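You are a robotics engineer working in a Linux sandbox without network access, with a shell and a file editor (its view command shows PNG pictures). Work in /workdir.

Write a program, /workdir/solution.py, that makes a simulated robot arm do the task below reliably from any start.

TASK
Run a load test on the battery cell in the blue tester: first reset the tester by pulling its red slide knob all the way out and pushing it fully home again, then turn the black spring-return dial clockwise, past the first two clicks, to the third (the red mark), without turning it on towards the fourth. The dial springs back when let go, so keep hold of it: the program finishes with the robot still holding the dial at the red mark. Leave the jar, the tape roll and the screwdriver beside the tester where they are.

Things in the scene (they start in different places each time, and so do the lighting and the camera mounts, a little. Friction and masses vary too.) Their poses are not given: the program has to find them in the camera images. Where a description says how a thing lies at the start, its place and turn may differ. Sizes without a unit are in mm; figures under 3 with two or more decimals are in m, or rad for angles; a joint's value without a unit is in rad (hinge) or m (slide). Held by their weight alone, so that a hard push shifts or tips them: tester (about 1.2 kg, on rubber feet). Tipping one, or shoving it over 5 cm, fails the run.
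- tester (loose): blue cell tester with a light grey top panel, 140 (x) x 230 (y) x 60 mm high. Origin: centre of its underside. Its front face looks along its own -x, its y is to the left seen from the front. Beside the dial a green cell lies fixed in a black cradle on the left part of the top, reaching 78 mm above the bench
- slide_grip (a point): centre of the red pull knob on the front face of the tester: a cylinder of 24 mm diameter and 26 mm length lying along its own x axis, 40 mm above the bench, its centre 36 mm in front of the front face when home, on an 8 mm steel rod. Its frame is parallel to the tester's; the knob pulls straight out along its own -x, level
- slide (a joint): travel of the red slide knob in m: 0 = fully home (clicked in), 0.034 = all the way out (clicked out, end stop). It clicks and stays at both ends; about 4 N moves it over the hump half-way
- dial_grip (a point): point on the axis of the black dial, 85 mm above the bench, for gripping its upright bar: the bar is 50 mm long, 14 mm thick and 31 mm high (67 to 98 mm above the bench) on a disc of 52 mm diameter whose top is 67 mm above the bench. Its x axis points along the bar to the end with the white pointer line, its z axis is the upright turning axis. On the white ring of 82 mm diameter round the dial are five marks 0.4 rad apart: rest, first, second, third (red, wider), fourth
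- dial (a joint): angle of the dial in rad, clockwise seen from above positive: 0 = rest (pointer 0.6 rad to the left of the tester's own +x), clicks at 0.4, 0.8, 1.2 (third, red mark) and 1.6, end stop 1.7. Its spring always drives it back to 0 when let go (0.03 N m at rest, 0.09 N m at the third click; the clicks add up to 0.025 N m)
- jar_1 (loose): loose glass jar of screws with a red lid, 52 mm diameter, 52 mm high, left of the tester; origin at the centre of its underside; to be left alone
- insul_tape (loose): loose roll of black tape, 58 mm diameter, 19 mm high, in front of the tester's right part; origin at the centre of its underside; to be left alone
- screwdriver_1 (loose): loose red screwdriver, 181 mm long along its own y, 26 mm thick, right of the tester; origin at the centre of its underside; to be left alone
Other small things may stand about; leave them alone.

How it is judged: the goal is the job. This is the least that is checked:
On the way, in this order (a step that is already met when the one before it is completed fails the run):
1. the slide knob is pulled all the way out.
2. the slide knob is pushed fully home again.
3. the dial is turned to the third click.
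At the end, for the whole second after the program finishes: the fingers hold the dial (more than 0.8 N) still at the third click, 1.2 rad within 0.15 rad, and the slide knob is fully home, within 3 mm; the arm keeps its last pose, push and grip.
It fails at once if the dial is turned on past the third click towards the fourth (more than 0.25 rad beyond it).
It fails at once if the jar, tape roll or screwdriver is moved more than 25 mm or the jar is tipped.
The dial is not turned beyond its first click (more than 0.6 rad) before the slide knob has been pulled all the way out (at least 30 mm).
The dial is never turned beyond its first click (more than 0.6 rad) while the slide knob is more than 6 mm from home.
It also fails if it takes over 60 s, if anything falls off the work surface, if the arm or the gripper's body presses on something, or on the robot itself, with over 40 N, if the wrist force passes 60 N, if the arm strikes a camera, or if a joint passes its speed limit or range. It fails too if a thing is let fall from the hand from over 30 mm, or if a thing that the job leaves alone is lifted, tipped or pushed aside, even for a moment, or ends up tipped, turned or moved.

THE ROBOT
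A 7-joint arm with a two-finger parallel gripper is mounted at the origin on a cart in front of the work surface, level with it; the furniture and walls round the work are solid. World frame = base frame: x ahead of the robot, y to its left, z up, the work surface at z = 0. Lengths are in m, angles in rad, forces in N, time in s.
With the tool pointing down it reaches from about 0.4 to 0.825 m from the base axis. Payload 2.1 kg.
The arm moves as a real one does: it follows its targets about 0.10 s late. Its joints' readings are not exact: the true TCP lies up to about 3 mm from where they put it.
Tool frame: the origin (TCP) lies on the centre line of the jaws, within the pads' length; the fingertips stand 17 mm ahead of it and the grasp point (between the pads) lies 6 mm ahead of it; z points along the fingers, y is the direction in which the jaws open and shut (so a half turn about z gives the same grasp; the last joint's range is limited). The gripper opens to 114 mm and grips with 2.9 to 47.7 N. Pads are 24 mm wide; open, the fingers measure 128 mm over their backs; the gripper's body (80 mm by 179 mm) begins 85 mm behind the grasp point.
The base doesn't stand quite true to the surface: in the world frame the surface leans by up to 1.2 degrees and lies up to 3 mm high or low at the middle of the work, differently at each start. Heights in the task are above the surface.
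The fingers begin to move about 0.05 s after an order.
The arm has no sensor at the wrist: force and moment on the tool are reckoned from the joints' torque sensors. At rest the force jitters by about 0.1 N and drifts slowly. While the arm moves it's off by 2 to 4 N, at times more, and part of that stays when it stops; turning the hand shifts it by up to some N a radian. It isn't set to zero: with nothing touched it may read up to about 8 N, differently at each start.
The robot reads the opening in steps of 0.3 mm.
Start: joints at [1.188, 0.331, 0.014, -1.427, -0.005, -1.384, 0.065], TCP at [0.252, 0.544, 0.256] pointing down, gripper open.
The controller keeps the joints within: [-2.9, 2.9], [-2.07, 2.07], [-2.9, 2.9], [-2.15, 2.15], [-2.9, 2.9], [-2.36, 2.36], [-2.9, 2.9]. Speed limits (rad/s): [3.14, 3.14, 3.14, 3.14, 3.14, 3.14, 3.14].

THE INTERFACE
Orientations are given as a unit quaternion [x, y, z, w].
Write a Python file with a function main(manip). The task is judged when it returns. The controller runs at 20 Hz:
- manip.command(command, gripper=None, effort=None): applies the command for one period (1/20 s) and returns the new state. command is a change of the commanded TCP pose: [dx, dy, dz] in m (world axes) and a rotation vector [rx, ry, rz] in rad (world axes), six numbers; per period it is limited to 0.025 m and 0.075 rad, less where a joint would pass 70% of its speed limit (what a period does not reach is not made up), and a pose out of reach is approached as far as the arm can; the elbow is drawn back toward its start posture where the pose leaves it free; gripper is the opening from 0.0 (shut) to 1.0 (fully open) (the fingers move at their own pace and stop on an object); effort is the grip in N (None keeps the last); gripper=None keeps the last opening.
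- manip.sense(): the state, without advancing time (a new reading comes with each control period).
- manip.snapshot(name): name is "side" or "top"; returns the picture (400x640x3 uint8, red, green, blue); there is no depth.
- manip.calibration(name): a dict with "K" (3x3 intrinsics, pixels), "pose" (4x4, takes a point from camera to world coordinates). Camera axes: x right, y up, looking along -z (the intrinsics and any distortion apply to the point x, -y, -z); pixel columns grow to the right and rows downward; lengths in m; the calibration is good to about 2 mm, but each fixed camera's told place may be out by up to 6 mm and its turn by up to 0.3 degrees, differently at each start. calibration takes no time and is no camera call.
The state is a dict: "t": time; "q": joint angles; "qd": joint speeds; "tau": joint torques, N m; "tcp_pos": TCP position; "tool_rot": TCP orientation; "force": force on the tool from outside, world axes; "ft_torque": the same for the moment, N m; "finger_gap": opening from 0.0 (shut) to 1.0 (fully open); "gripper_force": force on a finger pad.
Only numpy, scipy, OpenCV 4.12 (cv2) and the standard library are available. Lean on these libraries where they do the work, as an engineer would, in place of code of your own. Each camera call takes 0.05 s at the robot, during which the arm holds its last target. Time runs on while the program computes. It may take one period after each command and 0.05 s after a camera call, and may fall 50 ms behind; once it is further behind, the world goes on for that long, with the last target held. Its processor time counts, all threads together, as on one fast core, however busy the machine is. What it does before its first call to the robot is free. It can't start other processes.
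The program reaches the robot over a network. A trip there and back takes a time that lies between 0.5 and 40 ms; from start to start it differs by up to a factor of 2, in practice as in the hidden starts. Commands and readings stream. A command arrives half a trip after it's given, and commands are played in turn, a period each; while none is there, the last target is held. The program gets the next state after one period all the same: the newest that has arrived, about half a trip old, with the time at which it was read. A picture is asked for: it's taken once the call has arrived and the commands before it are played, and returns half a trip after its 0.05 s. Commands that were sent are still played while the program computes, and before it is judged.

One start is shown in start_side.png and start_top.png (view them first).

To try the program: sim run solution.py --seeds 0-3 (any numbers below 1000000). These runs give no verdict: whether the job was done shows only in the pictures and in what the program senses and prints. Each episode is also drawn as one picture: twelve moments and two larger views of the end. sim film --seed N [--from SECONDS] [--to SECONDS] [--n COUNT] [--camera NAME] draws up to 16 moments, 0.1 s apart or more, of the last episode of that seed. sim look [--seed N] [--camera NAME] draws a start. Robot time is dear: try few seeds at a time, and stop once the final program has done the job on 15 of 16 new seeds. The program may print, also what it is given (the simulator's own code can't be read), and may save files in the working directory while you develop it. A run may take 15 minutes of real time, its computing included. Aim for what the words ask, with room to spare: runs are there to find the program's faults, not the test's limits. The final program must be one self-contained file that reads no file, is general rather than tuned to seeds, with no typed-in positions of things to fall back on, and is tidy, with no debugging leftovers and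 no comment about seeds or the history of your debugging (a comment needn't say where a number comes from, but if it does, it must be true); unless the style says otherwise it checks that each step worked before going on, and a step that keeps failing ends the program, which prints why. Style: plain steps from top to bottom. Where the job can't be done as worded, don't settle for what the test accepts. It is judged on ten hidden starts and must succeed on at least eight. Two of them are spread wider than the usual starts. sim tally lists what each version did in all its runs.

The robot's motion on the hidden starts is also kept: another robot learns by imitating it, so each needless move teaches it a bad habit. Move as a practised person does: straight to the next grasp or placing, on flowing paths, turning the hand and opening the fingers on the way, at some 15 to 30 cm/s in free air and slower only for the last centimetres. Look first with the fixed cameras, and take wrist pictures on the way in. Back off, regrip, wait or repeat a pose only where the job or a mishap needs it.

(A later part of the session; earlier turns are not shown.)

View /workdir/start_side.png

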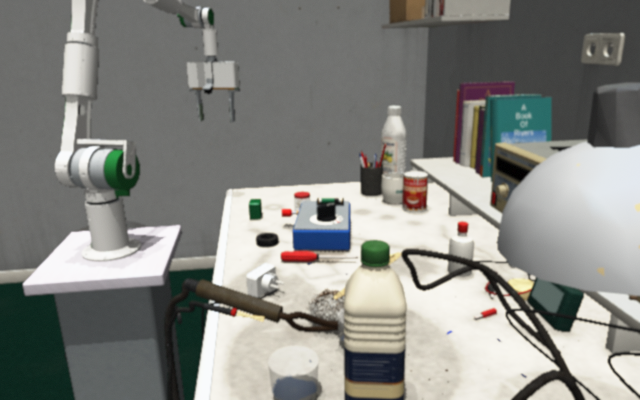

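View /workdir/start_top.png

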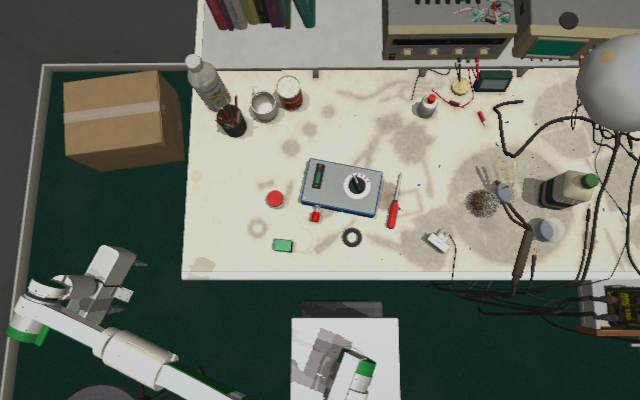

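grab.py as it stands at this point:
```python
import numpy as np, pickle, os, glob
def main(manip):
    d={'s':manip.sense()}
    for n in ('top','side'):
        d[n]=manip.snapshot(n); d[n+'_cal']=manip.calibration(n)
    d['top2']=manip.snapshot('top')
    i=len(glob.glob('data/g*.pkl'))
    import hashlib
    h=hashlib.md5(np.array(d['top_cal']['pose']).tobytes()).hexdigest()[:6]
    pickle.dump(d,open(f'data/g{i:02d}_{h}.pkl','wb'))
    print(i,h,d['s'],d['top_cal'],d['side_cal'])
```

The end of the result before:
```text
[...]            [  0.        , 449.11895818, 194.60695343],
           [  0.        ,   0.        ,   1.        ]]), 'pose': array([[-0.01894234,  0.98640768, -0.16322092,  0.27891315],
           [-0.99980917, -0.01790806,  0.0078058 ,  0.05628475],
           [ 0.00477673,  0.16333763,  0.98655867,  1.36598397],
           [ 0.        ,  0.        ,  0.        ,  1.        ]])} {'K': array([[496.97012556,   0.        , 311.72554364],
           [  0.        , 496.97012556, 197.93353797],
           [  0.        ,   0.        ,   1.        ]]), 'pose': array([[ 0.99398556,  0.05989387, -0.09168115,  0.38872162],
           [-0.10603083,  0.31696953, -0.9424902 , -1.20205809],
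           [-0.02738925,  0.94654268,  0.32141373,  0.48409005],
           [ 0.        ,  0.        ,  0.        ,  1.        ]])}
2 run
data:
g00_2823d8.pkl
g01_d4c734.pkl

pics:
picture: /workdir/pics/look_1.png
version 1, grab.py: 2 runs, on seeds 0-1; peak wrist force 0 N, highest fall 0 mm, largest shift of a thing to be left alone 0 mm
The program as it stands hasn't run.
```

```bash
cd /workdir; sed -i 's/print(i,h.*/print(i,h)/' grab.py; sim run grab.py --seeds 2-7 | grep -v peaks; cat > zoom.py <<'E'
import pickle,glob,cv2,numpy as np
def proj(c,P):
    T=np.linalg.inv(c['pose']);p=(T[:3,:3]@np.atleast_2d(P).T).T+T[:3,3];p=p*[1,-1,-1];u=(c['K']@p.T).T;return u[:,:2]/u[:,2:]
for n in ('top','side'):
    ims=[]
    for f in sorted(glob.glob('data/g*.pkl')):
        d=pickle.load(open(f,'rb'));u=proj(d[n+'_cal'],[0.56,0.03,0.04])[0].astype(int)
        ims.append(cv2.resize(d[n][u[1]-65:u[1]+65,u[0]-90:u[0]+90,::-1],None,fx=3,fy=3,interpolation=cv2.INTER_CUBIC))
    ims.append(ims[0]*0)
    cv2.imwrite(f'z_{n}.png',np.vstack([np.hstack(ims[i:i+3]) for i in (0,3,6)]))
E
python3 zoom.py
```

View /workdir/z_top.png

View /workdir/z_side.png

```text
seed 2: ran (1.55 s)
  printed:
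    2 54f700
seed 3: ran (1.57 s)
  printed:
    3 a3f145
seed 4: ran (1.54 s)
  printed:
    5 8ee902
seed 5: ran (1.52 s)
  printed:
    4 0448a7
seed 6: ran (1.57 s)
  printed:
    6 e42bba
seed 7: ran (1.52 s)
  printed:
    7 3a7b95
6 run
```

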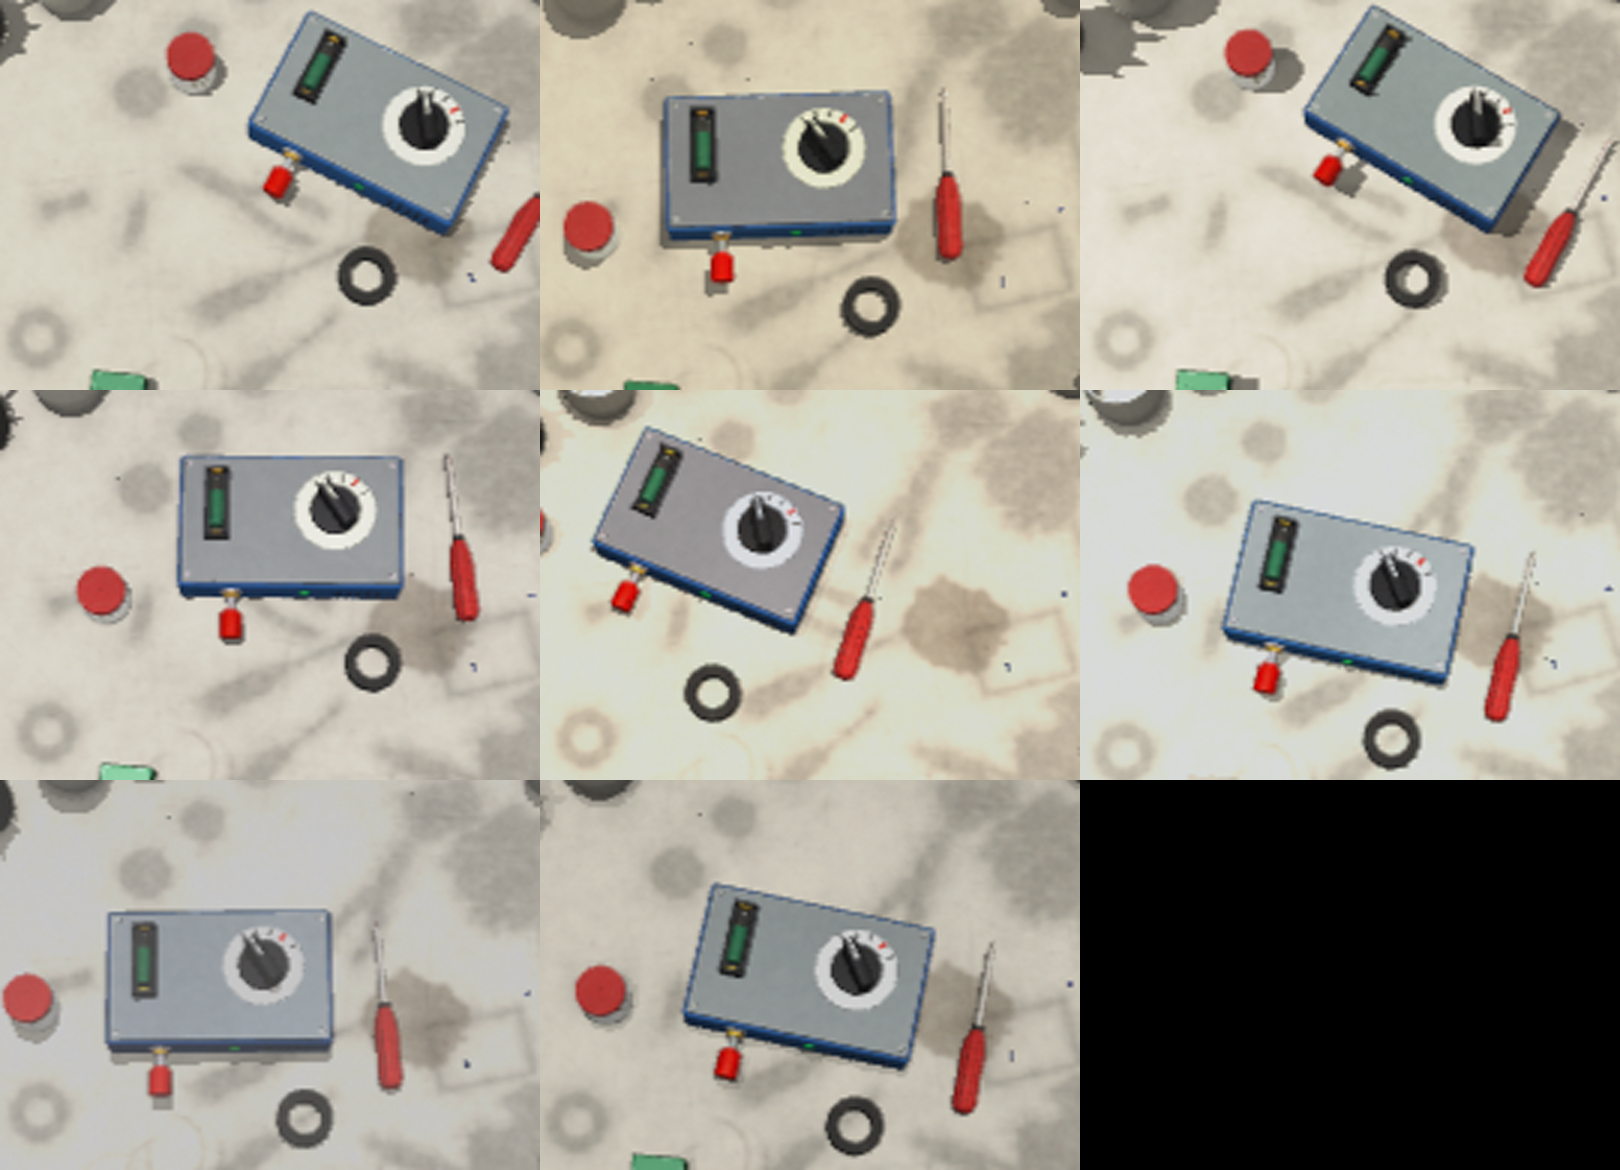

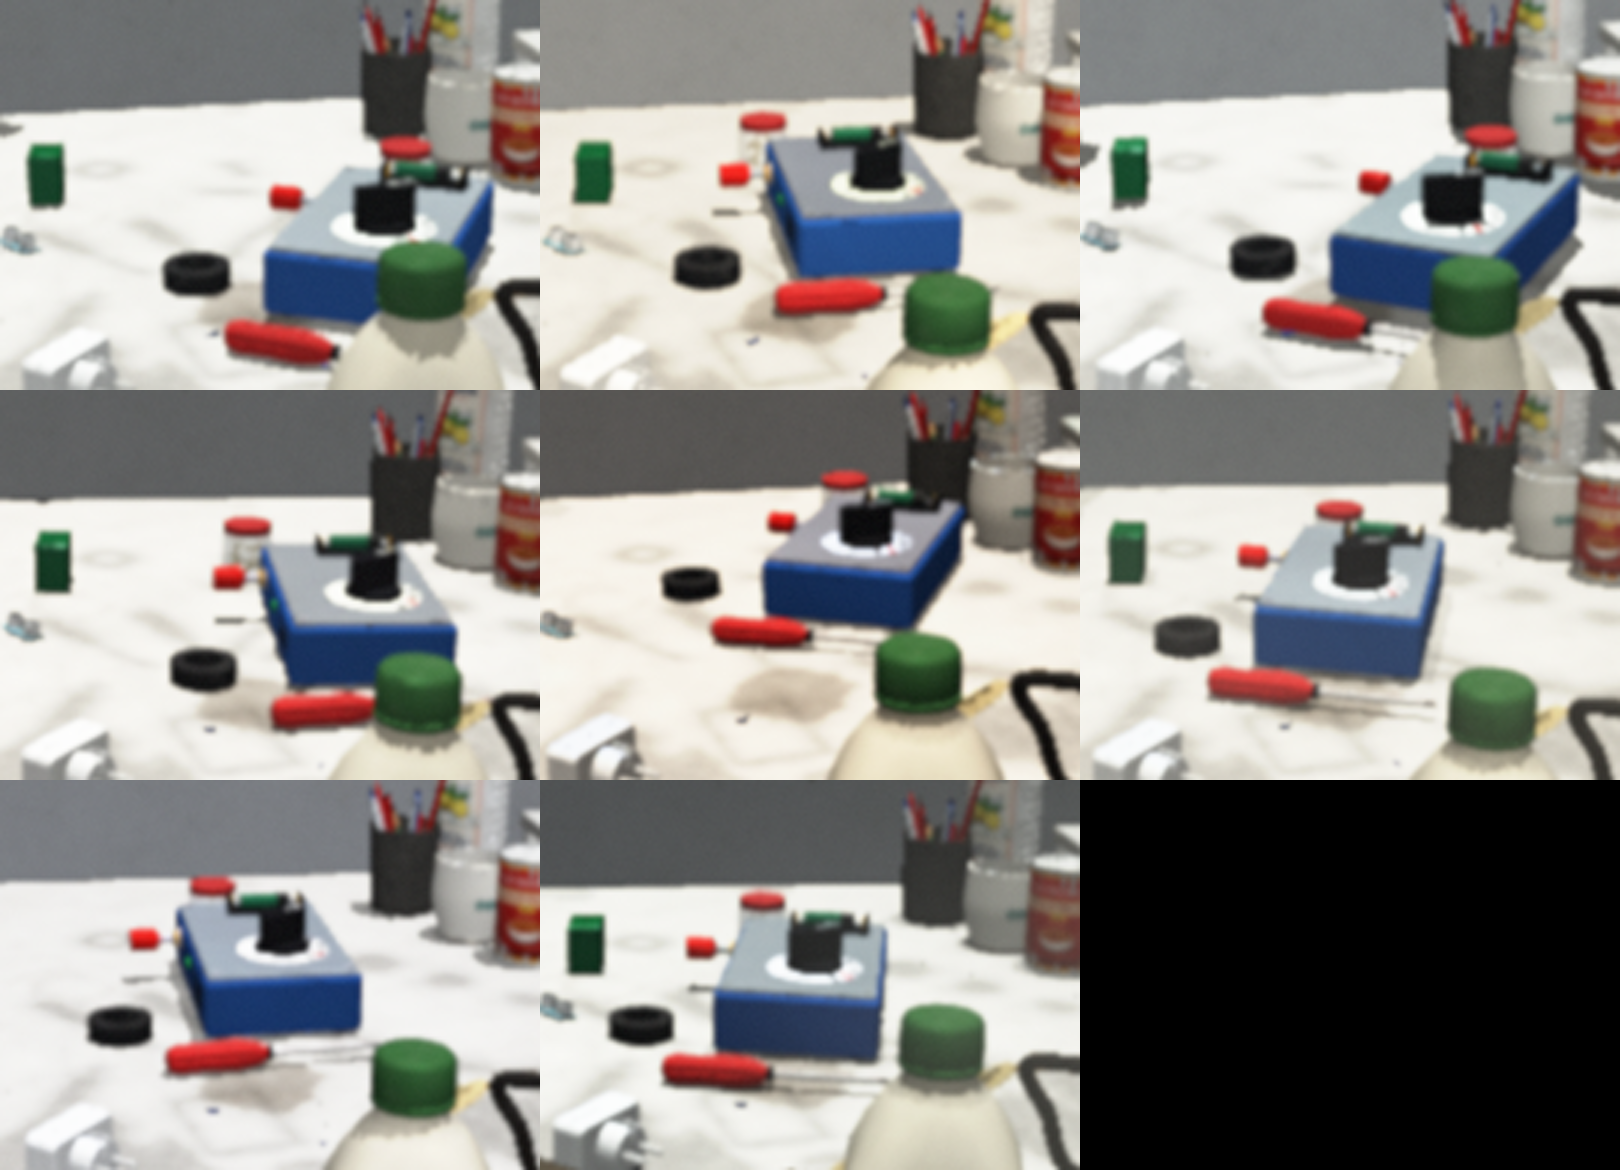

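```bash
cd /workdir; cat > per.py <<'E'
import cv2, numpy as np
from scipy.ndimage import map_coordinates
from scipy.optimize import least_squares

TESTER_SIZE = np.array([0.140, 0.230])
PANEL_Z = 0.060
KNOB_Z = 0.040
KNOB_AHEAD = 0.036
RING_RADIUS = 0.041

class Failure(Exception): pass

def heading(yaw):
    return np.array([np.cos(yaw), np.sin(yaw), 0.0])

class Picture:
    def __init__(self, rgb, calibration):
        self.rgb = rgb.astype(np.float32)
        pose = np.asarray(calibration["pose"])
        self.origin = pose[:3, 3]
        self.matrix = np.asarray(calibration["K"]) @ np.diag([1, -1, -1]) @ pose[:3, :3].T
    def pixels(self, points):
        p = (points - self.origin) @ self.matrix.T
        return p[..., :2] / p[..., 2:]
    def points(self, pixels, z):
        pixels = np.asarray(pixels, float)
        rays = np.insert(pixels, 2, 1.0, axis=-1) @ np.linalg.inv(self.matrix).T
        return self.origin + rays * (z - self.origin[2]) / rays[..., 2:]
    def sample(self, channel, points):
        p = self.pixels(points)
        return map_coordinates(channel, [p[..., 1], p[..., 0]], order=1, mode="nearest")

def blueness(pic):
    r,g,b = cv2.split(pic.rgb)
    return (b-r)/(b+r+20)

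def find_outline(pic):
    blue = blueness(pic)
    mask = cv2.morphologyEx((blue>0.17).astype(np.uint8), cv2.MORPH_CLOSE, np.ones((3,3)))
    best=None
    for c in cv2.findContours(mask, cv2.RETR_EXTERNAL, cv2.CHAIN_APPROX_NONE)[0]:
        if len(c)<50: continue
        xy = pic.points(c[:,0], PANEL_Z)[:,:2].astype(np.float32)
        centre,size,angle = cv2.minAreaRect(xy)
        miss = np.abs(np.sort(size)-TESTER_SIZE).max()
        yaw=np.radians(angle)+(np.pi/2 if size[0]>size[1] else 0)
        yaw=(yaw+np.pi/2)%np.pi-np.pi/2
        if best is None or miss<best[0]: best=(miss,centre,yaw,size)
    return best,mask
E
cat > t1.py <<'E'
from per import *
import pickle,glob
ims=[]
for f in sorted(glob.glob('data/g*.pkl')):
    d=pickle.load(open(f,'rb'));p=Picture(d['top'],d['top_cal'])
    b,m=find_outline(p);print(b, np.abs(d['top'].astype(int)-d['top2']).mean())
    c=np.r_[b[1],0.06];X=heading(b[2]);Y=heading(b[2]+np.pi/2)
    s=np.arange(130,-150,-.6)[:,None,None]/1000;t=np.arange(140,-140,-.6)[None,:,None]/1000
    P=c+s*X+t*Y
    ims.append(np.dstack([p.sample(p.rgb[...,k],P) for k in (2,1,0)]).astype(np.uint8))
    for y in (-0.02,):
      P=c+np.arange(0.085,0.055,-0.003)[:,None]*X+y*Y
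      print(np.round(p.sample(blueness(p),P),2), [p.sample(p.rgb[...,k],c[None]) for k in range(3)])
ims.append(ims[0]*0)
cv2.imwrite('z.png',np.vstack([np.hstack(ims[i:i+3]) for i in (0,3,6)]))
E
python3 t1.py
```

View /workdir/z.png

```text
(np.float64(0.0018695104122161965), (0.632422149181366, -0.07234865427017212), np.float64(-0.4846314691072866), (0.2281304895877838, 0.14171339571475983)) 0.7514596354166667
[-0.05 -0.05 -0.01  0.05  0.03  0.02  0.01  0.01  0.01  0.01  0.01] [array([148.], dtype=float32), array([154.30127], dtype=float32), array([153.30127], dtype=float32)]
(np.float64(0.050860382020473494), (0.5307826399803162, 0.07709089666604996), np.float64(-0.3586609534903129), (0.23782013356685638, 0.08913961797952652)) 0.8258658854166666
[-0.   -0.01 -0.01 -0.01 -0.01 -0.04 -0.07 -0.06 -0.06 -0.06 -0.06] [array([120.31433], dtype=float32), array([120.90646], dtype=float32), array([121.04931], dtype=float32)]
(np.float64(0.02524631142616271), (0.581193745136261, -0.04774835705757141), np.float64(-0.08592196572339006), (0.2552463114261627, 0.11667204648256302)) 0.75663671875
[ 0.01 -0.02 -0.02 -0.02 -0.02 -0.02 -0.02 -0.02 -0.03 -0.03 -0.04] [array([145.52048], dtype=float32), array([155.3225], dtype=float32), array([150.97374], dtype=float32)]
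(np.float64(0.08955021888017656), (0.1998417228460312, -0.5313752889633179), np.float64(0.12962586233829776), (0.050449781119823456, 0.26735472679138184)) 0.7528645833333333
[-0.04 -0.02 -0.02 -0.02 -0.03 -0.02 -0.04 -0.03 -0.02 -0.    0.04] [array([24.77771], dtype=float32), array([49.90738], dtype=float32), array([42.], dtype=float32)]
(np.float64(0.02477352738380431), (0.5659767389297485, 0.11711989343166351), np.float64(0.09564494215905239), (0.12109910696744919, 0.2547735273838043)) 0.8547278645833334
[-0.01  0.01  0.01  0.01  0.02  0.01  0.02  0.01 -0.   -0.   -0.  ] [array([156.35939], dtype=float32), array([153.15681], dtype=float32), array([155.5162], dtype=float32)]
(np.float64(0.058674882650375376), (1.13826322555542, 0.1356220692396164), np.float64(-0.838763117952674), (0.17132511734962463, 0.08156484365463257)) 0.8116067708333333
[-0.01 -0.01 -0.01 -0.01 -0.01 -0.01 -0.01 -0.   -0.01 -0.01 -0.01] [array([46.801643], dtype=float32), array([64.21905], dtype=float32), array([50.178177], dtype=float32)]
(np.float64(0.08981803745031358), (0.9906285405158997, -0.6735196709632874), np.float64(-0.05613584051139853), (0.16939039528369904, 0.05018196254968643)) 0.8313020833333333
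[-0.01 -0.02 -0.12 -0.15 -0.16 -0.16 -0.16 -0.16 -0.17 -0.16 -0.16] [array([11.721984], dtype=float32), array([67.308136], dtype=float32), array([56.25021], dtype=float32)]
(np.float64(0.08938196986913682), (0.9890593886375427, -0.6761833429336548), np.float64(-0.06555624023533646), (0.17380936443805695, 0.05061803013086319)) 0.9428098958333333
[-0.02 -0.06 -0.16 -0.16 -0.16 -0.16 -0.16 -0.16 -0.17 -0.17 -0.16] [array([10.], dtype=float32), array([59.34974], dtype=float32), array([48.370888], dtype=float32)]
```

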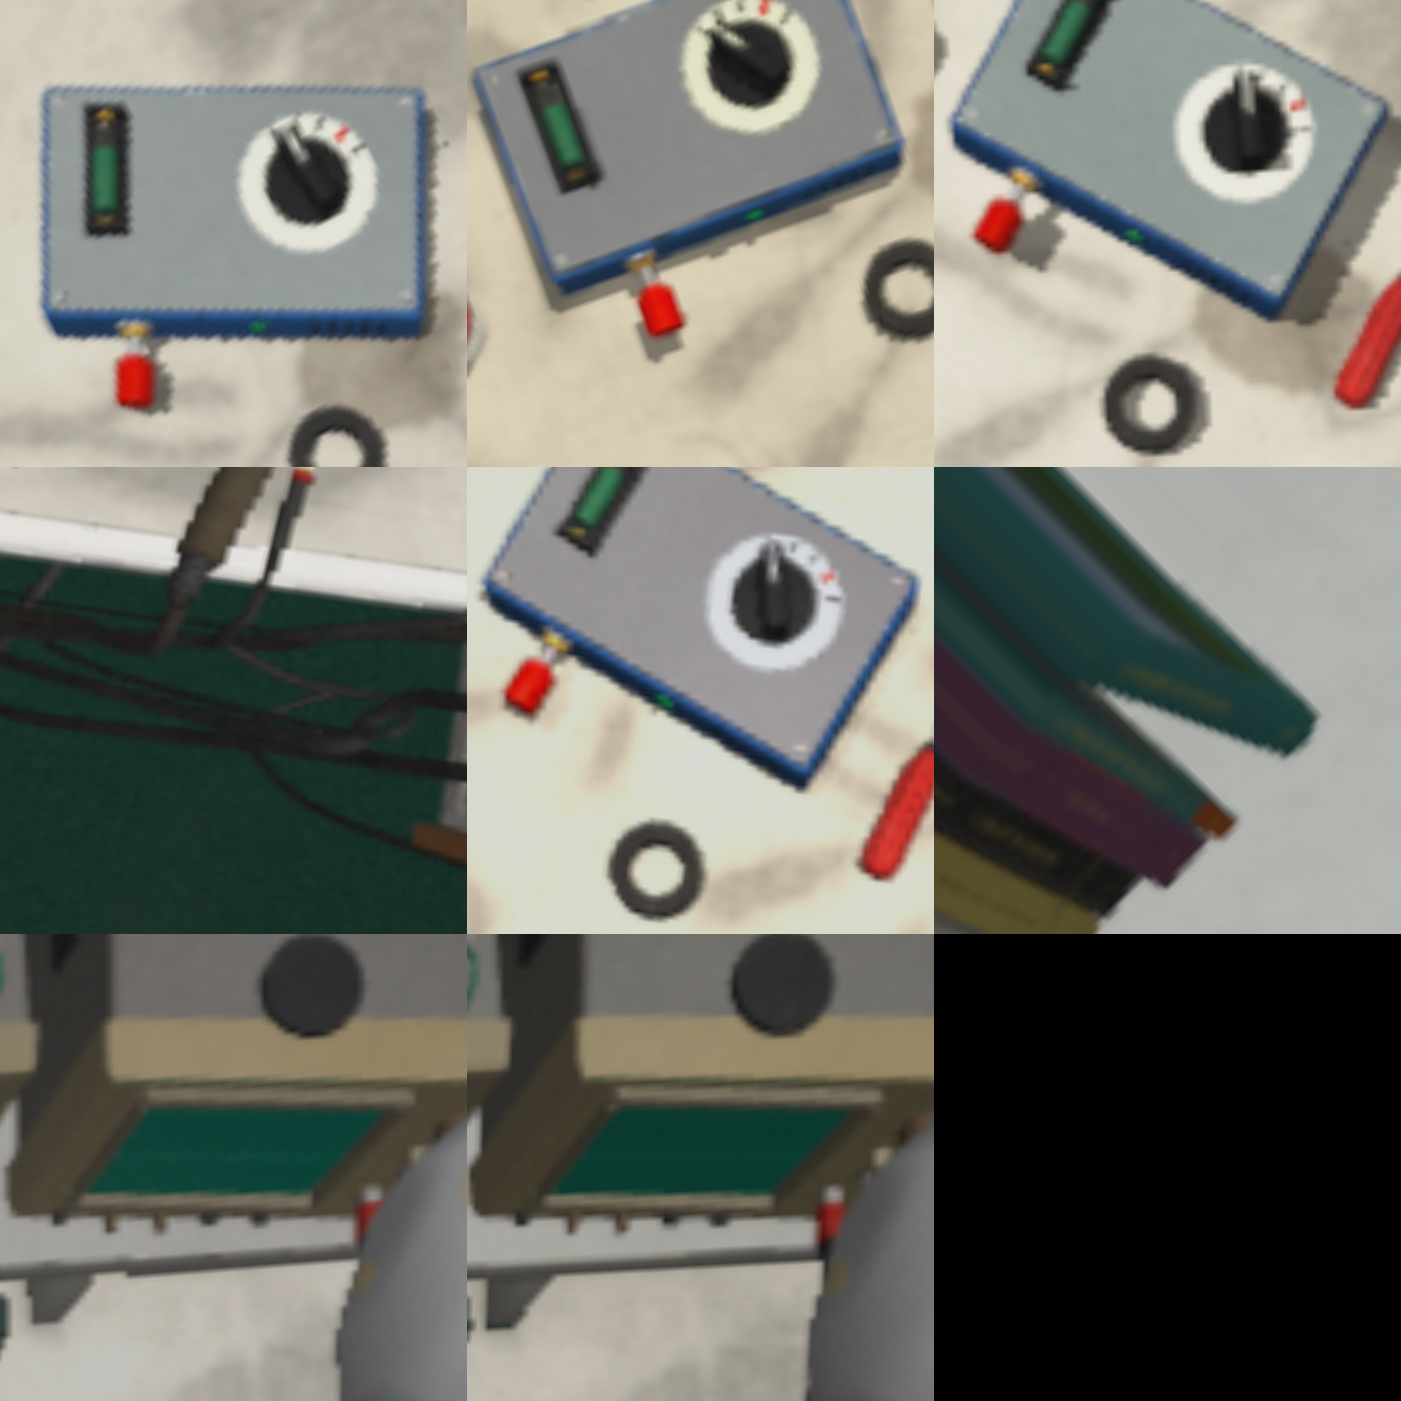

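```bash
cd /workdir; cat > per.py <<'E'
import cv2
import numpy as np
from scipy.ndimage import map_coordinates
from scipy.optimize import minimize
from scipy.spatial.transform import Rotation

# Sizes from the task description (m, rad).
TESTER_HALF = np.array([0.070, 0.115])
PANEL_Z = 0.060
KNOB_Z = 0.040
KNOB_AHEAD = 0.036
KNOB_DIAMETER = 0.024
SLIDE_TRAVEL = 0.034
RING_RADIUS = 0.041
BAR_THICKNESS = 0.014
DIAL_REST = 0.6
THIRD_CLICK = 1.2

UP = np.array([0.0, 0.0, 1.0])


class Failure(Exception):
    """A step did not work; the message says why."""


def heading(yaw):
    return np.array([np.cos(yaw), np.sin(yaw), 0.0])


def left_of(yaw):
    return heading(yaw + np.pi / 2)


def place(xy, x, y, yaw, z):
    """World points at height z for the points xy of a frame at (x, y, yaw)."""
    return [x, y, z] + xy[..., :1] * heading(yaw) + xy[..., 1:] * left_of(yaw)


# ---------------------------------------------------------------- seeing

class Picture:
    """A camera picture that can be read at world points."""

    def __init__(self, manip, name):
        r, g, b = cv2.split(manip.snapshot(name).astype(np.float32))
        self.grey = (r + g + b) / 3
        self.blue = (b - (r + g) / 2) / (self.grey + 30)
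        self.red = (r - np.maximum(g, b)) / (r + 30)
        calibration = manip.calibration(name)
        pose = np.asarray(calibration["pose"])
        self.origin = pose[:3, 3]
        self.matrix = np.asarray(calibration["K"]) @ np.diag([1, -1, -1]) @ pose[:3, :3].T

    def read(self, channel, points):
        p = (points - self.origin) @ self.matrix.T
        return map_coordinates(channel, [p[..., 1] / p[..., 2], p[..., 0] / p[..., 2]], order=1)


def grid(xs, ys):
    return np.stack(np.meshgrid(xs, ys, indexing="ij"), axis=-1)


def rectangle(half, count=80):
    """Points along the four sides of a rectangle, side by side."""
    s, one = np.linspace(-0.92, 0.92, count), np.ones(count)
    return half * np.array([np.c_[one, s], np.c_[-one, s], np.c_[s, one], np.c_[s, -one]])


def refine(score, start, steps):
    """The parameters near start with the highest score."""
    simplex = np.vstack([start, start + np.diag(steps)])
    options = {"initial_simplex": simplex, "xatol": 1e-4, "fatol": 1e-2}
    return minimize(lambda p: -score(p), start, method="Nelder-Mead", options=options).x


def find_tester(picture):
    """(x, y, yaw) of the tester, from the blue rim round its grey panel."""
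    cell, reach = 0.003, 48
    xs, ys = np.arange(0.25, 1.0, cell), np.arange(-0.55, 0.55, cell)
    bench = place(grid(xs, ys), 0, 0, 0, PANEL_Z)
    blue = np.clip(picture.read(picture.blue, bench), -0.05, 0.25)
    rim, inside = rectangle(TESTER_HALF - 0.001), rectangle(TESTER_HALF - 0.007)
    matches = []
    for yaw in np.arange(-1.5, 1.5, 0.04):
        template = np.zeros((2 * reach + 1, 2 * reach + 1), np.float32)
        for outline, weight in ((rim, 1), (inside, -1)):
            cells = np.rint(place(outline, 0, 0, yaw, 0) / cell).astype(int) + reach
            np.add.at(template, (cells[..., 0], cells[..., 1]), weight)
        _, score, _, (j, i) = cv2.minMaxLoc(cv2.matchTemplate(blue, template, cv2.TM_CCORR))
        matches.append((score, xs[i + reach], ys[j + reach], yaw))

    def rim_contrast(pose):
        on, off = (np.minimum(picture.read(picture.blue, place(outline, *pose, PANEL_Z)), 0.4)
                   for outline in (rim, rectangle(TESTER_HALF - 0.004)))
        return (on - off).mean(axis=1)

    pose = refine(lambda p: rim_contrast(p).sum(), np.array(max(matches)[1:]), [0.002, 0.002, 0.02])
    print(np.round(rim_contrast(pose),3), round(max(matches)[0],1), np.round(max(matches)[1:]-pose,4))
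    return pose


def find_dial(picture, tester):
    """The dial's axis on the panel, from the outer edge of the white ring."""
    angles = np.linspace(0, 2 * np.pi, 72, endpoint=False)
    spokes = np.c_[np.cos(angles), np.sin(angles)]

    def edge_contrast(centres):
        white, grey = (picture.read(picture.grey, place(centres[..., None, :] + radius * spokes, *tester, PANEL_Z))
                       for radius in (RING_RADIUS - 0.002, RING_RADIUS + 0.002))
        return np.clip((white - grey) / (grey + 30), -0.05, 0.3).mean(axis=-1)

    centres = grid(*(np.arange(-h, h, 0.003) for h in TESTER_HALF - RING_RADIUS)).reshape(-1, 2)
    centre = refine(edge_contrast, centres[edge_contrast(centres).argmax()], [0.001, 0.001])
    print('dial',np.round(centre*1000,1),edge_contrast(centre))
    return place(centre, *tester, PANEL_Z)


def find_knob(picture, tester):
    """The centre of the red knob: the knob-sized red patch before the front face."""
    cell = 0.001
    ahead = -TESTER_HALF[0] - np.arange(0.010, 0.100, cell)
    points = place(grid(ahead, np.arange(-TESTER_HALF[1], TESTER_HALF[1], cell)), *tester, KNOB_Z)
    red = picture.read(picture.red, points) > 0.35
    _, labels, stats, _ = cv2.connectedComponentsWithStats(red.astype(np.uint8))
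    areas=stats[1:, cv2.CC_STAT_AREA]
    k=1+np.argmin(np.abs(areas-700))
    knob=points[labels==k].mean(axis=0)
    d=knob-[*tester[:2],0]
    print('knob',areas,np.round([d@heading(tester[2])*1000,d@left_of(tester[2])*1000],1))
    return knob
E
cat > t1.py <<'E'
from per import *
import pickle,glob,time
class M:
    def __init__(s,d): s.d=d
    def snapshot(s,n): return s.d[n]
    def calibration(s,n): return s.d[n+'_cal']
ims=[]
for f in sorted(glob.glob('data/g*.pkl')):
    d=pickle.load(open(f,'rb'));t0=time.process_time();p=Picture(M(d),'top')
    T=find_tester(p);D=find_dial(p,T);K=find_knob(p,T);print(T,time.process_time()-t0)
    # side camera knob
    s=Picture(M(d),'side');g=grid(np.arange(-.03,.03,.001),np.arange(-.03,.03,.001));P=K+g[...,:1]*[1,0,0]+g[...,1:]*UP
    m=s.read(s.red,P)>.35; print('side',m.sum(),np.round(g[m].mean(0)*1000,1))
    P=place(grid(np.arange(100,-150,-.6)/1000,np.arange(140,-140,-.6)/1000),*T,PANEL_Z)
    ims.append(np.dstack([p.read(d['top'][...,k].astype(float),P) for k in (2,1,0)]).astype(np.uint8))
ims.append(ims[0]*0)
cv2.imwrite('z.png',np.vstack([np.hstack(ims[i:i+3]) for i in (0,3,6)]))
E
python3 t1.py
```

View /workdir/z.png

```text
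[-0.101  0.334 -0.182  0.23 ] 33.3 [-0.0045 -0.0011 -0.0148]
dial [  8.9 -47.7] 0.24901448
knob [678] [-106.4   57.5]
[ 0.64448482 -0.07491458 -0.48522329] 0.32643196899999993
side 519 [-6.2  2.3]
[ 0.001  0.013 -0.     0.228] 22.5 [ 0.0034 -0.0013 -0.0071]
dial [  0.5 -69.2] 0.07540614
Traceback (most recent call last):
  File "/workdir/t1.py", line 10, in <module>
    T=find_tester(p);D=find_dial(p,T);K=find_knob(p,T);print(T,time.process_time()-t0)
                                        ~~~~~~~~~^^^^^
  File "/workdir/per.py", line 126, in find_knob
    k=1+np.argmin(np.abs(areas-700))
        ~~~~~~~~~^^^^^^^^^^^^^^^^^^^
ValueError: attempt to get argmin of an empty sequence
```

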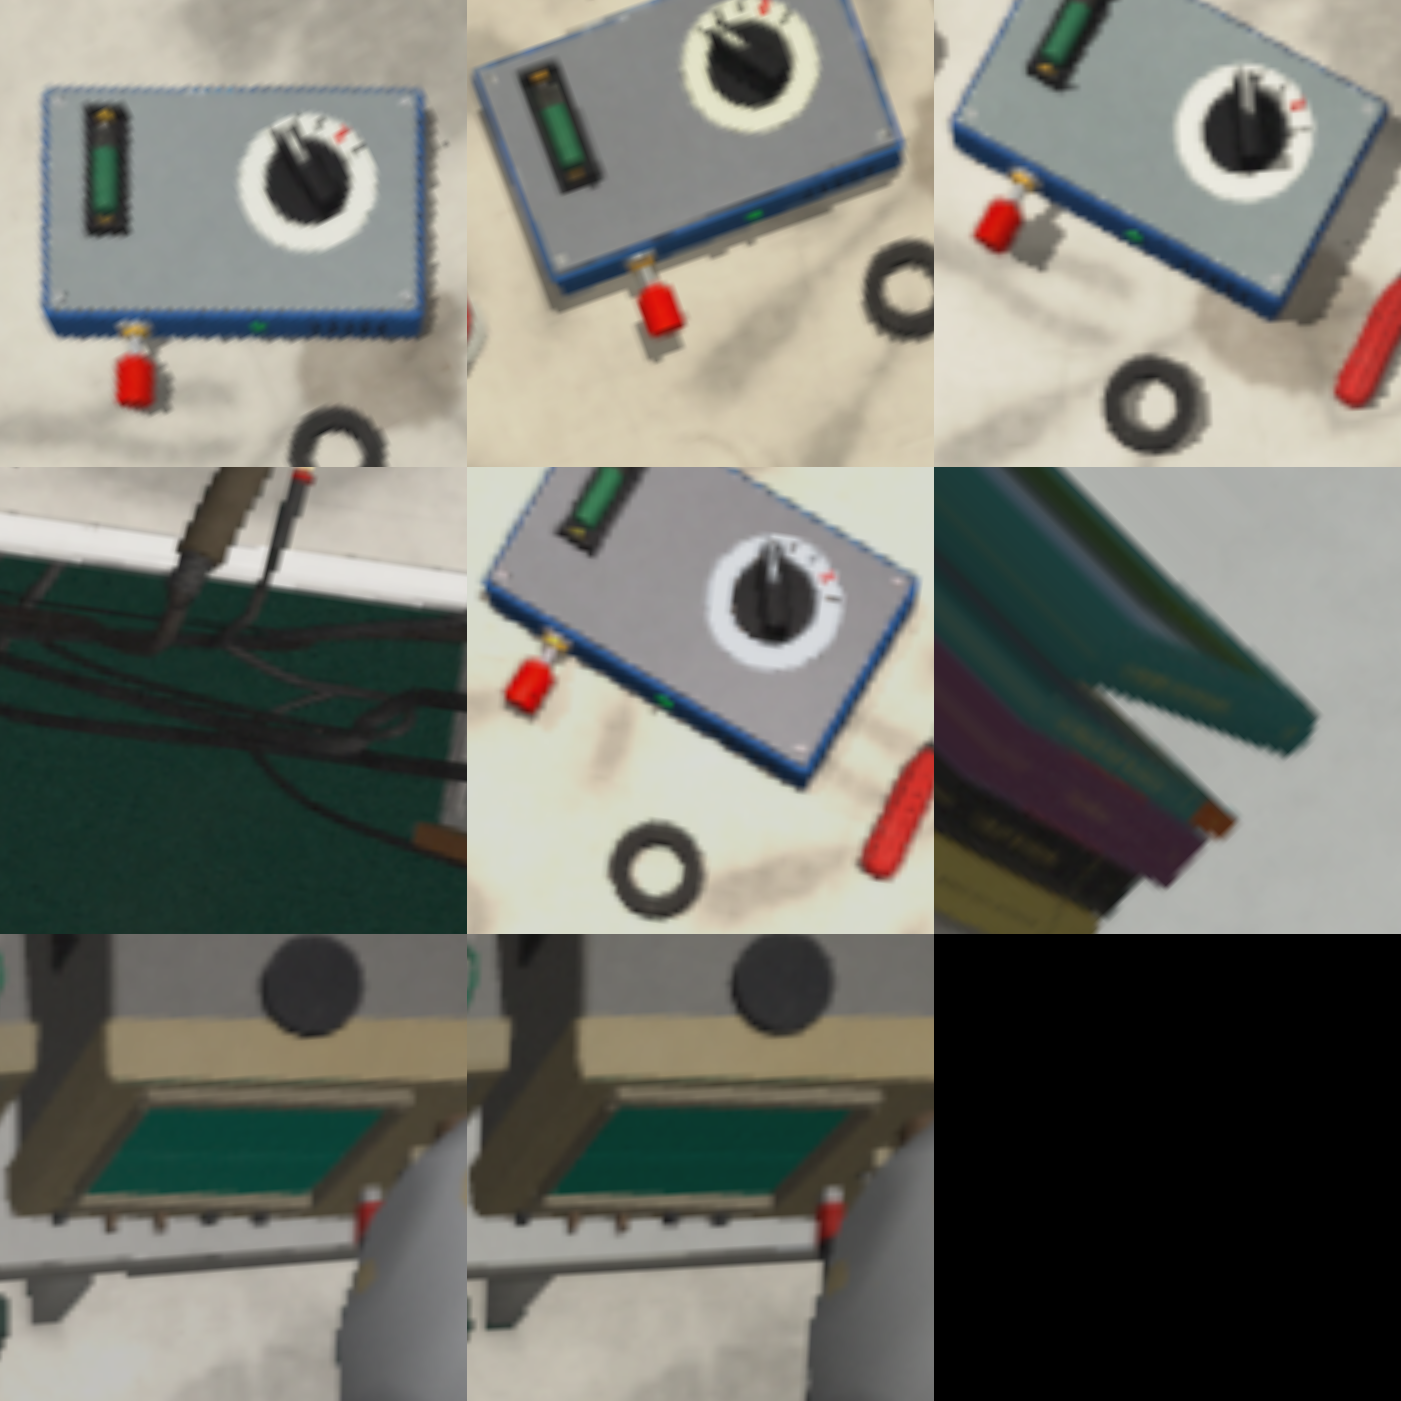

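```bash
cd /workdir; cat > t2.py <<'E'
from per import *
import pickle,glob,time
class M:
    def __init__(s,d): s.d=d
    def snapshot(s,n): return s.d[n]
    def calibration(s,n): return s.d[n+'_cal']
ims=[]
for f in sorted(glob.glob('data/g*.pkl')):
    d=pickle.load(open(f,'rb'));p=Picture(M(d),'top')
    ims.append(cv2.resize(np.clip((p.blue[110:260,240:440]+.2)*400,0,255).astype(np.uint8),None,fx=2.5,fy=2.5,interpolation=0))
ims.append(ims[0]*0)
cv2.imwrite('z.png',np.vstack([np.hstack(ims[i:i+3]) for i in (0,3,6)]))
E
python3 t2.py
```

View /workdir/z.png

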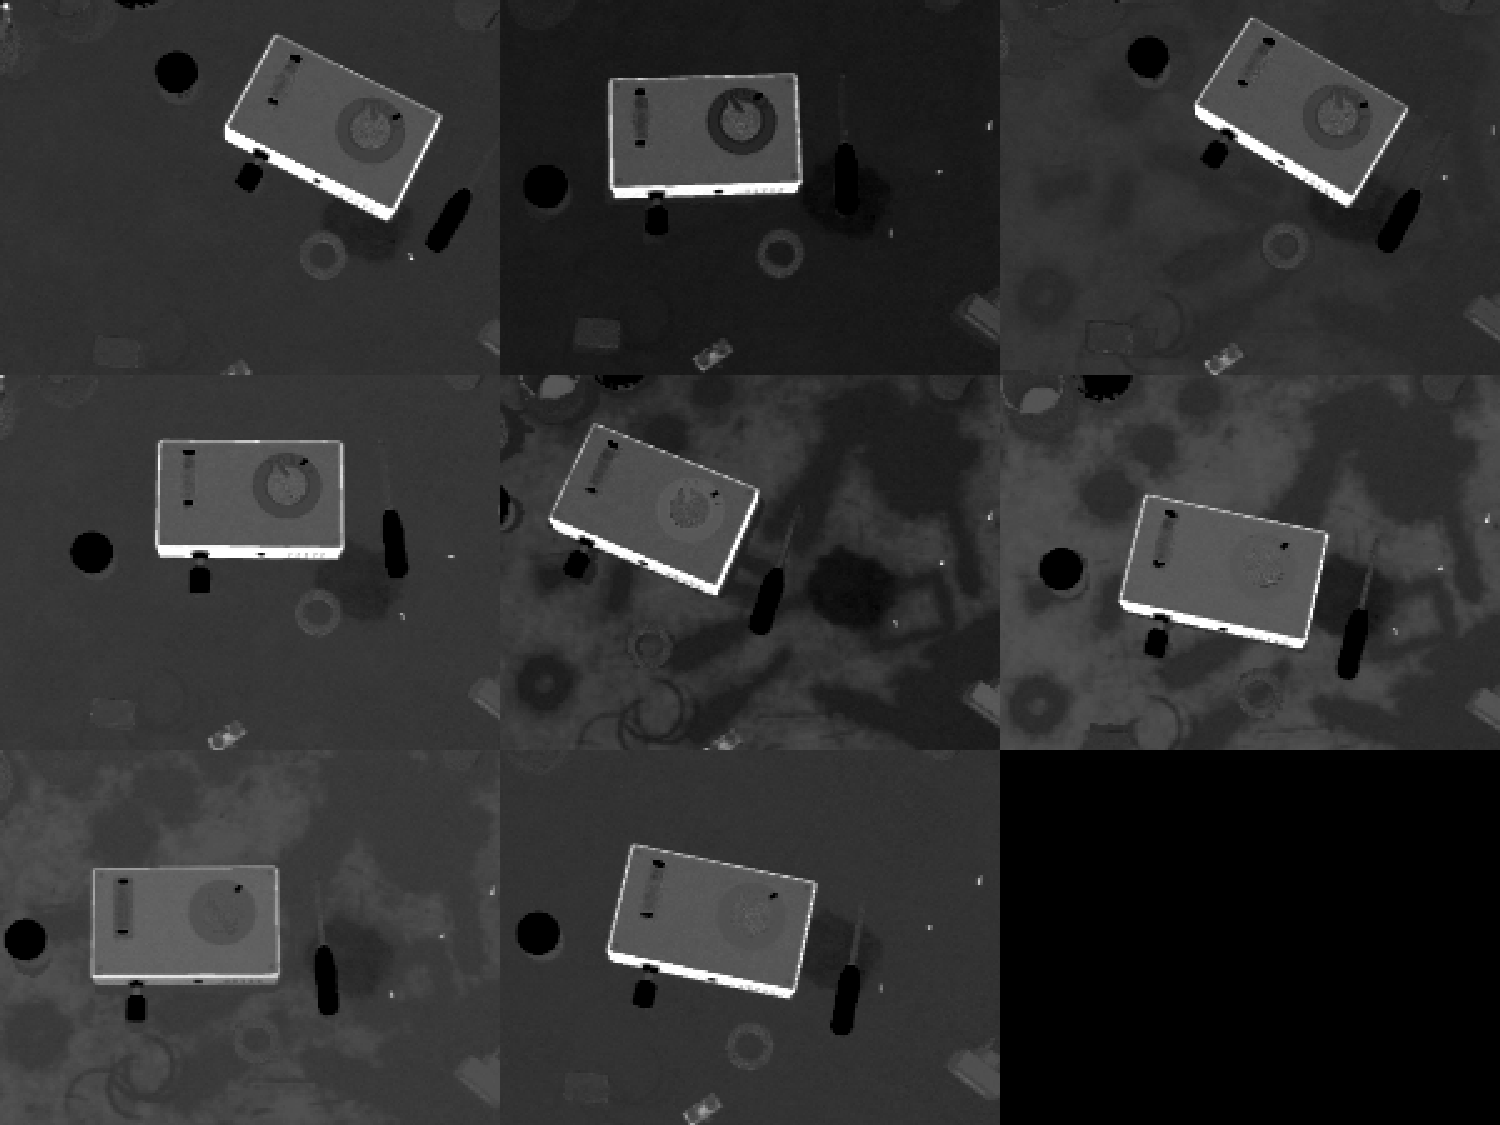

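```bash
cd /workdir; python3 - <<'E'
s=open('per.py').read()
a=s.index('def find_tester');b=s.index('def find_dial')
s=s[:a]+'''def find_tester(picture):
    """(x, y, yaw) of the tester, from the grey panel that its blue rim encloses."""
    bench = place(grid(np.arange(0.25, 1.0, 0.001), np.arange(-0.55, 0.55, 0.001)), 0, 0, 0, PANEL_Z)
    blue = picture.read(picture.blue, bench)
    fits = []
    for level in np.arange(0.0, 0.3, 0.02):
        rim = (blue > level).astype(np.uint8)
        for contour in cv2.findContours(rim, cv2.RETR_LIST, cv2.CHAIN_APPROX_NONE)[0]:
            if 0.02 < cv2.contourArea(contour) * 1e-6 < 0.04:
                xy=bench[contour[:,0,1],contour[:,0,0],:2].astype(np.float32)
                centre,size,angle=cv2.minAreaRect(xy)
                yaw=np.radians(angle)+(np.pi/2 if size[0]>size[1] else 0)
                yaw=(yaw+np.pi/2)%np.pi-np.pi/2
                print(round(level,2),np.round(centre,4),np.round(np.sort(size),4),round(yaw,4))
                fits.append((*centre,yaw))
    return np.array(fits[-1])


'''+s[b:]
open('per2.py','w').write(s)
E
sed 's/from per /from per2 /' t1.py > t3.py; python3 t3.py
```

```text
0.0 [ 0.6347 -0.0734] [0.1529 0.2332] -0.4845
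0.02 [ 0.6413 -0.076 ] [0.1296 0.218 ] -0.4875
0.02 [ 0.6346 -0.0735] [0.1521 0.2325] -0.4856
0.04 [ 0.6414 -0.0764] [0.1312 0.2203] -0.4825
0.04 [ 0.6345 -0.0734] [0.1516 0.2317] -0.485
0.04 [0.5935 0.516 ] [0.066 0.645] -1.5708
dial [-29.3  64.2] 0.06694555
Traceback (most recent call last):
  File "/workdir/t3.py", line 10, in <module>
    T=find_tester(p);D=find_dial(p,T);K=find_knob(p,T);print(T,time.process_time()-t0)
                                        ~~~~~~~~~^^^^^
  File "/workdir/per2.py", line 118, in find_knob
    k=1+np.argmin(np.abs(areas-700))
        ~~~~~~~~~^^^^^^^^^^^^^^^^^^^
ValueError: attempt to get argmin of an empty sequence
```

```bash
cd /workdir; python3 - <<'E'
s=open('per.py').read()
a=s.index('def find_tester');b=s.index('def find_dial')
s=s[:a]+'''def find_tester(picture):
    """(x, y, yaw) of the tester, from the thin blue rim round its grey panel."""
    stripes = cv2.morphologyEx(picture.blue, cv2.MORPH_TOPHAT, np.ones((9, 9)))
    stripes = np.tanh(stripes / 0.25)
    rim, inside = rectangle(TESTER_HALF - 0.002), rectangle(TESTER_HALF - 0.007)

    cell, reach = 0.004, 36
    xs, ys = np.arange(0.25, 1.0, cell), np.arange(-0.5, 0.5, cell)
    bench = picture.read(cv2.blur(stripes, (2, 2), anchor=(0,0)), place(grid(xs, ys), 0, 0, 0, PANEL_Z))
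    bench = picture.read(stripes, place(grid(xs, ys), 0, 0, 0, PANEL_Z))
    matches = []
    for yaw in np.arange(-1.5, 1.5, 0.03):
        template = np.zeros((2 * reach + 1, 2 * reach + 1), np.float32)
        for outline, weight in ((rim, 1), (inside, -1)):
            cells = np.rint(place(outline, 0, 0, yaw, 0) / cell).astype(int) + reach
            np.add.at(template, (cells[..., 0], cells[..., 1]), weight)
        _, score, _, (j, i) = cv2.minMaxLoc(cv2.matchTemplate(bench, template, cv2.TM_CCORR))
        matches.append((score, xs[i + reach], ys[j + reach], yaw))

    def rim_contrast(pose):
        on, off = (picture.read(stripes, place(outline, *pose, PANEL_Z)) for outline in (rim, inside))
        return (on - off).mean(axis=1)

    pose = refine(lambda p: rim_contrast(p).sum(), np.array(max(matches)[1:]), [0.002, 0.002, 0.02])
    far=[m for m in matches if np.abs(np.array(m[1:])-pose).max()>0.15]
    print(np.round(rim_contrast(pose),3), round(max(matches)[0],1),round(max(far)[0],1), np.round(max(matches)[1:]-pose,4))
    return pose


'''+s[b:]
open('per.py','w').write(s)
E
python3 t1.py
```

```text
[0.222 0.824 0.497 0.673] 126.1 83.2 [0.0016 0.0001 0.0052]
dial [ 12.  -44.6] 0.24900787
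knob [682] [-103.1   60.5]
[ 0.64036801 -0.07611363 -0.48515733] 0.1985373389999998
side 517 [-6.4  2.4]
[0.136 0.732 0.388 0.308] 75.7 57.8 [ 0.0002 -0.0019  0.0166]
dial [ 12.  -44.7] 0.2789714
knob [653] [-102.9   60.3]
[0.59383774 0.0618696  0.01344772] 0.18302635899999986
side 573 [ 9.6 -5.2]
[0.128 0.784 0.452 0.655] 104.3 79.6 [-0.0005 -0.0015 -0.0141]
dial [ 11.8 -44.3] 0.24896377
knob [642] [-103.9   61.3]
[ 0.64248367 -0.05452614 -0.58591373] 0.17059659799999993
side 461 [-7.2  5.3]
[0.433 0.823 0.507 0.348] 109.5 47.4 [-0.002   0.0007 -0.0085]
dial [ 11.8 -45.1] 0.24898322
knob [655] [-103.6   60.4]
[ 0.62404867  0.01130658 -0.02152324] 0.1696622760000004
side 558 [ 4.1 -4.2]
[0.265 0.74  0.269 0.676] 110.1 94.4 [-0.001   0.0015 -0.0101]
dial [ 12.  -43.7] 0.22956008
knob [657] [-103.2   61.3]
[ 0.62703538  0.12251408 -0.43994877] 0.17935168400000023
side 456 [-4.9  8.6]
[0.365 0.763 0.289 0.452] 85.5 73.4 [ 0.0014 -0.0014  0.02  ]
dial [ 12.1 -44.6] 0.12215165
knob [644] [-103.3   60.3]
[ 0.55660339  0.03336712 -0.29004006] 0.17680124500000005
side 454 [2.4 3.6]
[0.116 0.706 0.32  0.26 ] 67.3 43.4 [0.0016 0.0008 0.0048]
dial [ 12.1 -44.4] 0.11644755
knob [559] [-103.8   60.7]
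[0.55643089 0.08323187 0.02515284] 0.19763026499999992
side 494 [2.3 7.4]
[0.411 0.869 0.537 0.543] 102.4 78.0 [ 0.0014  0.0018 -0.0143]
dial [ 11.9 -45. ] 0.23044282
knob [642] [-104.    60.5]
[ 0.56061361  0.03421958 -0.22571422] 0.1865237030000002
side 444 [-7.2  4.1]
```

```bash
cd /workdir; mkdir -p looks; for s in $(seq 100 159); do p=$(sim look --seed $s --camera top | sed 's/picture: //'); cp $p looks/t$s.png; rm $p; done; python3 -c "
import cv2,glob,numpy as np
f=sorted(glob.glob('looks/t*.png'));print(len(f),cv2.imread(f[0]).shape)
ims=[cv2.imread(x)[100:280,230:450] for x in f]
cv2.imwrite('z.png',np.vstack([np.hstack(ims[i:i+8]) for i in range(0,56,8)]))"
```

View /workdir/z.png

```text
60 (400, 640, 3)
```

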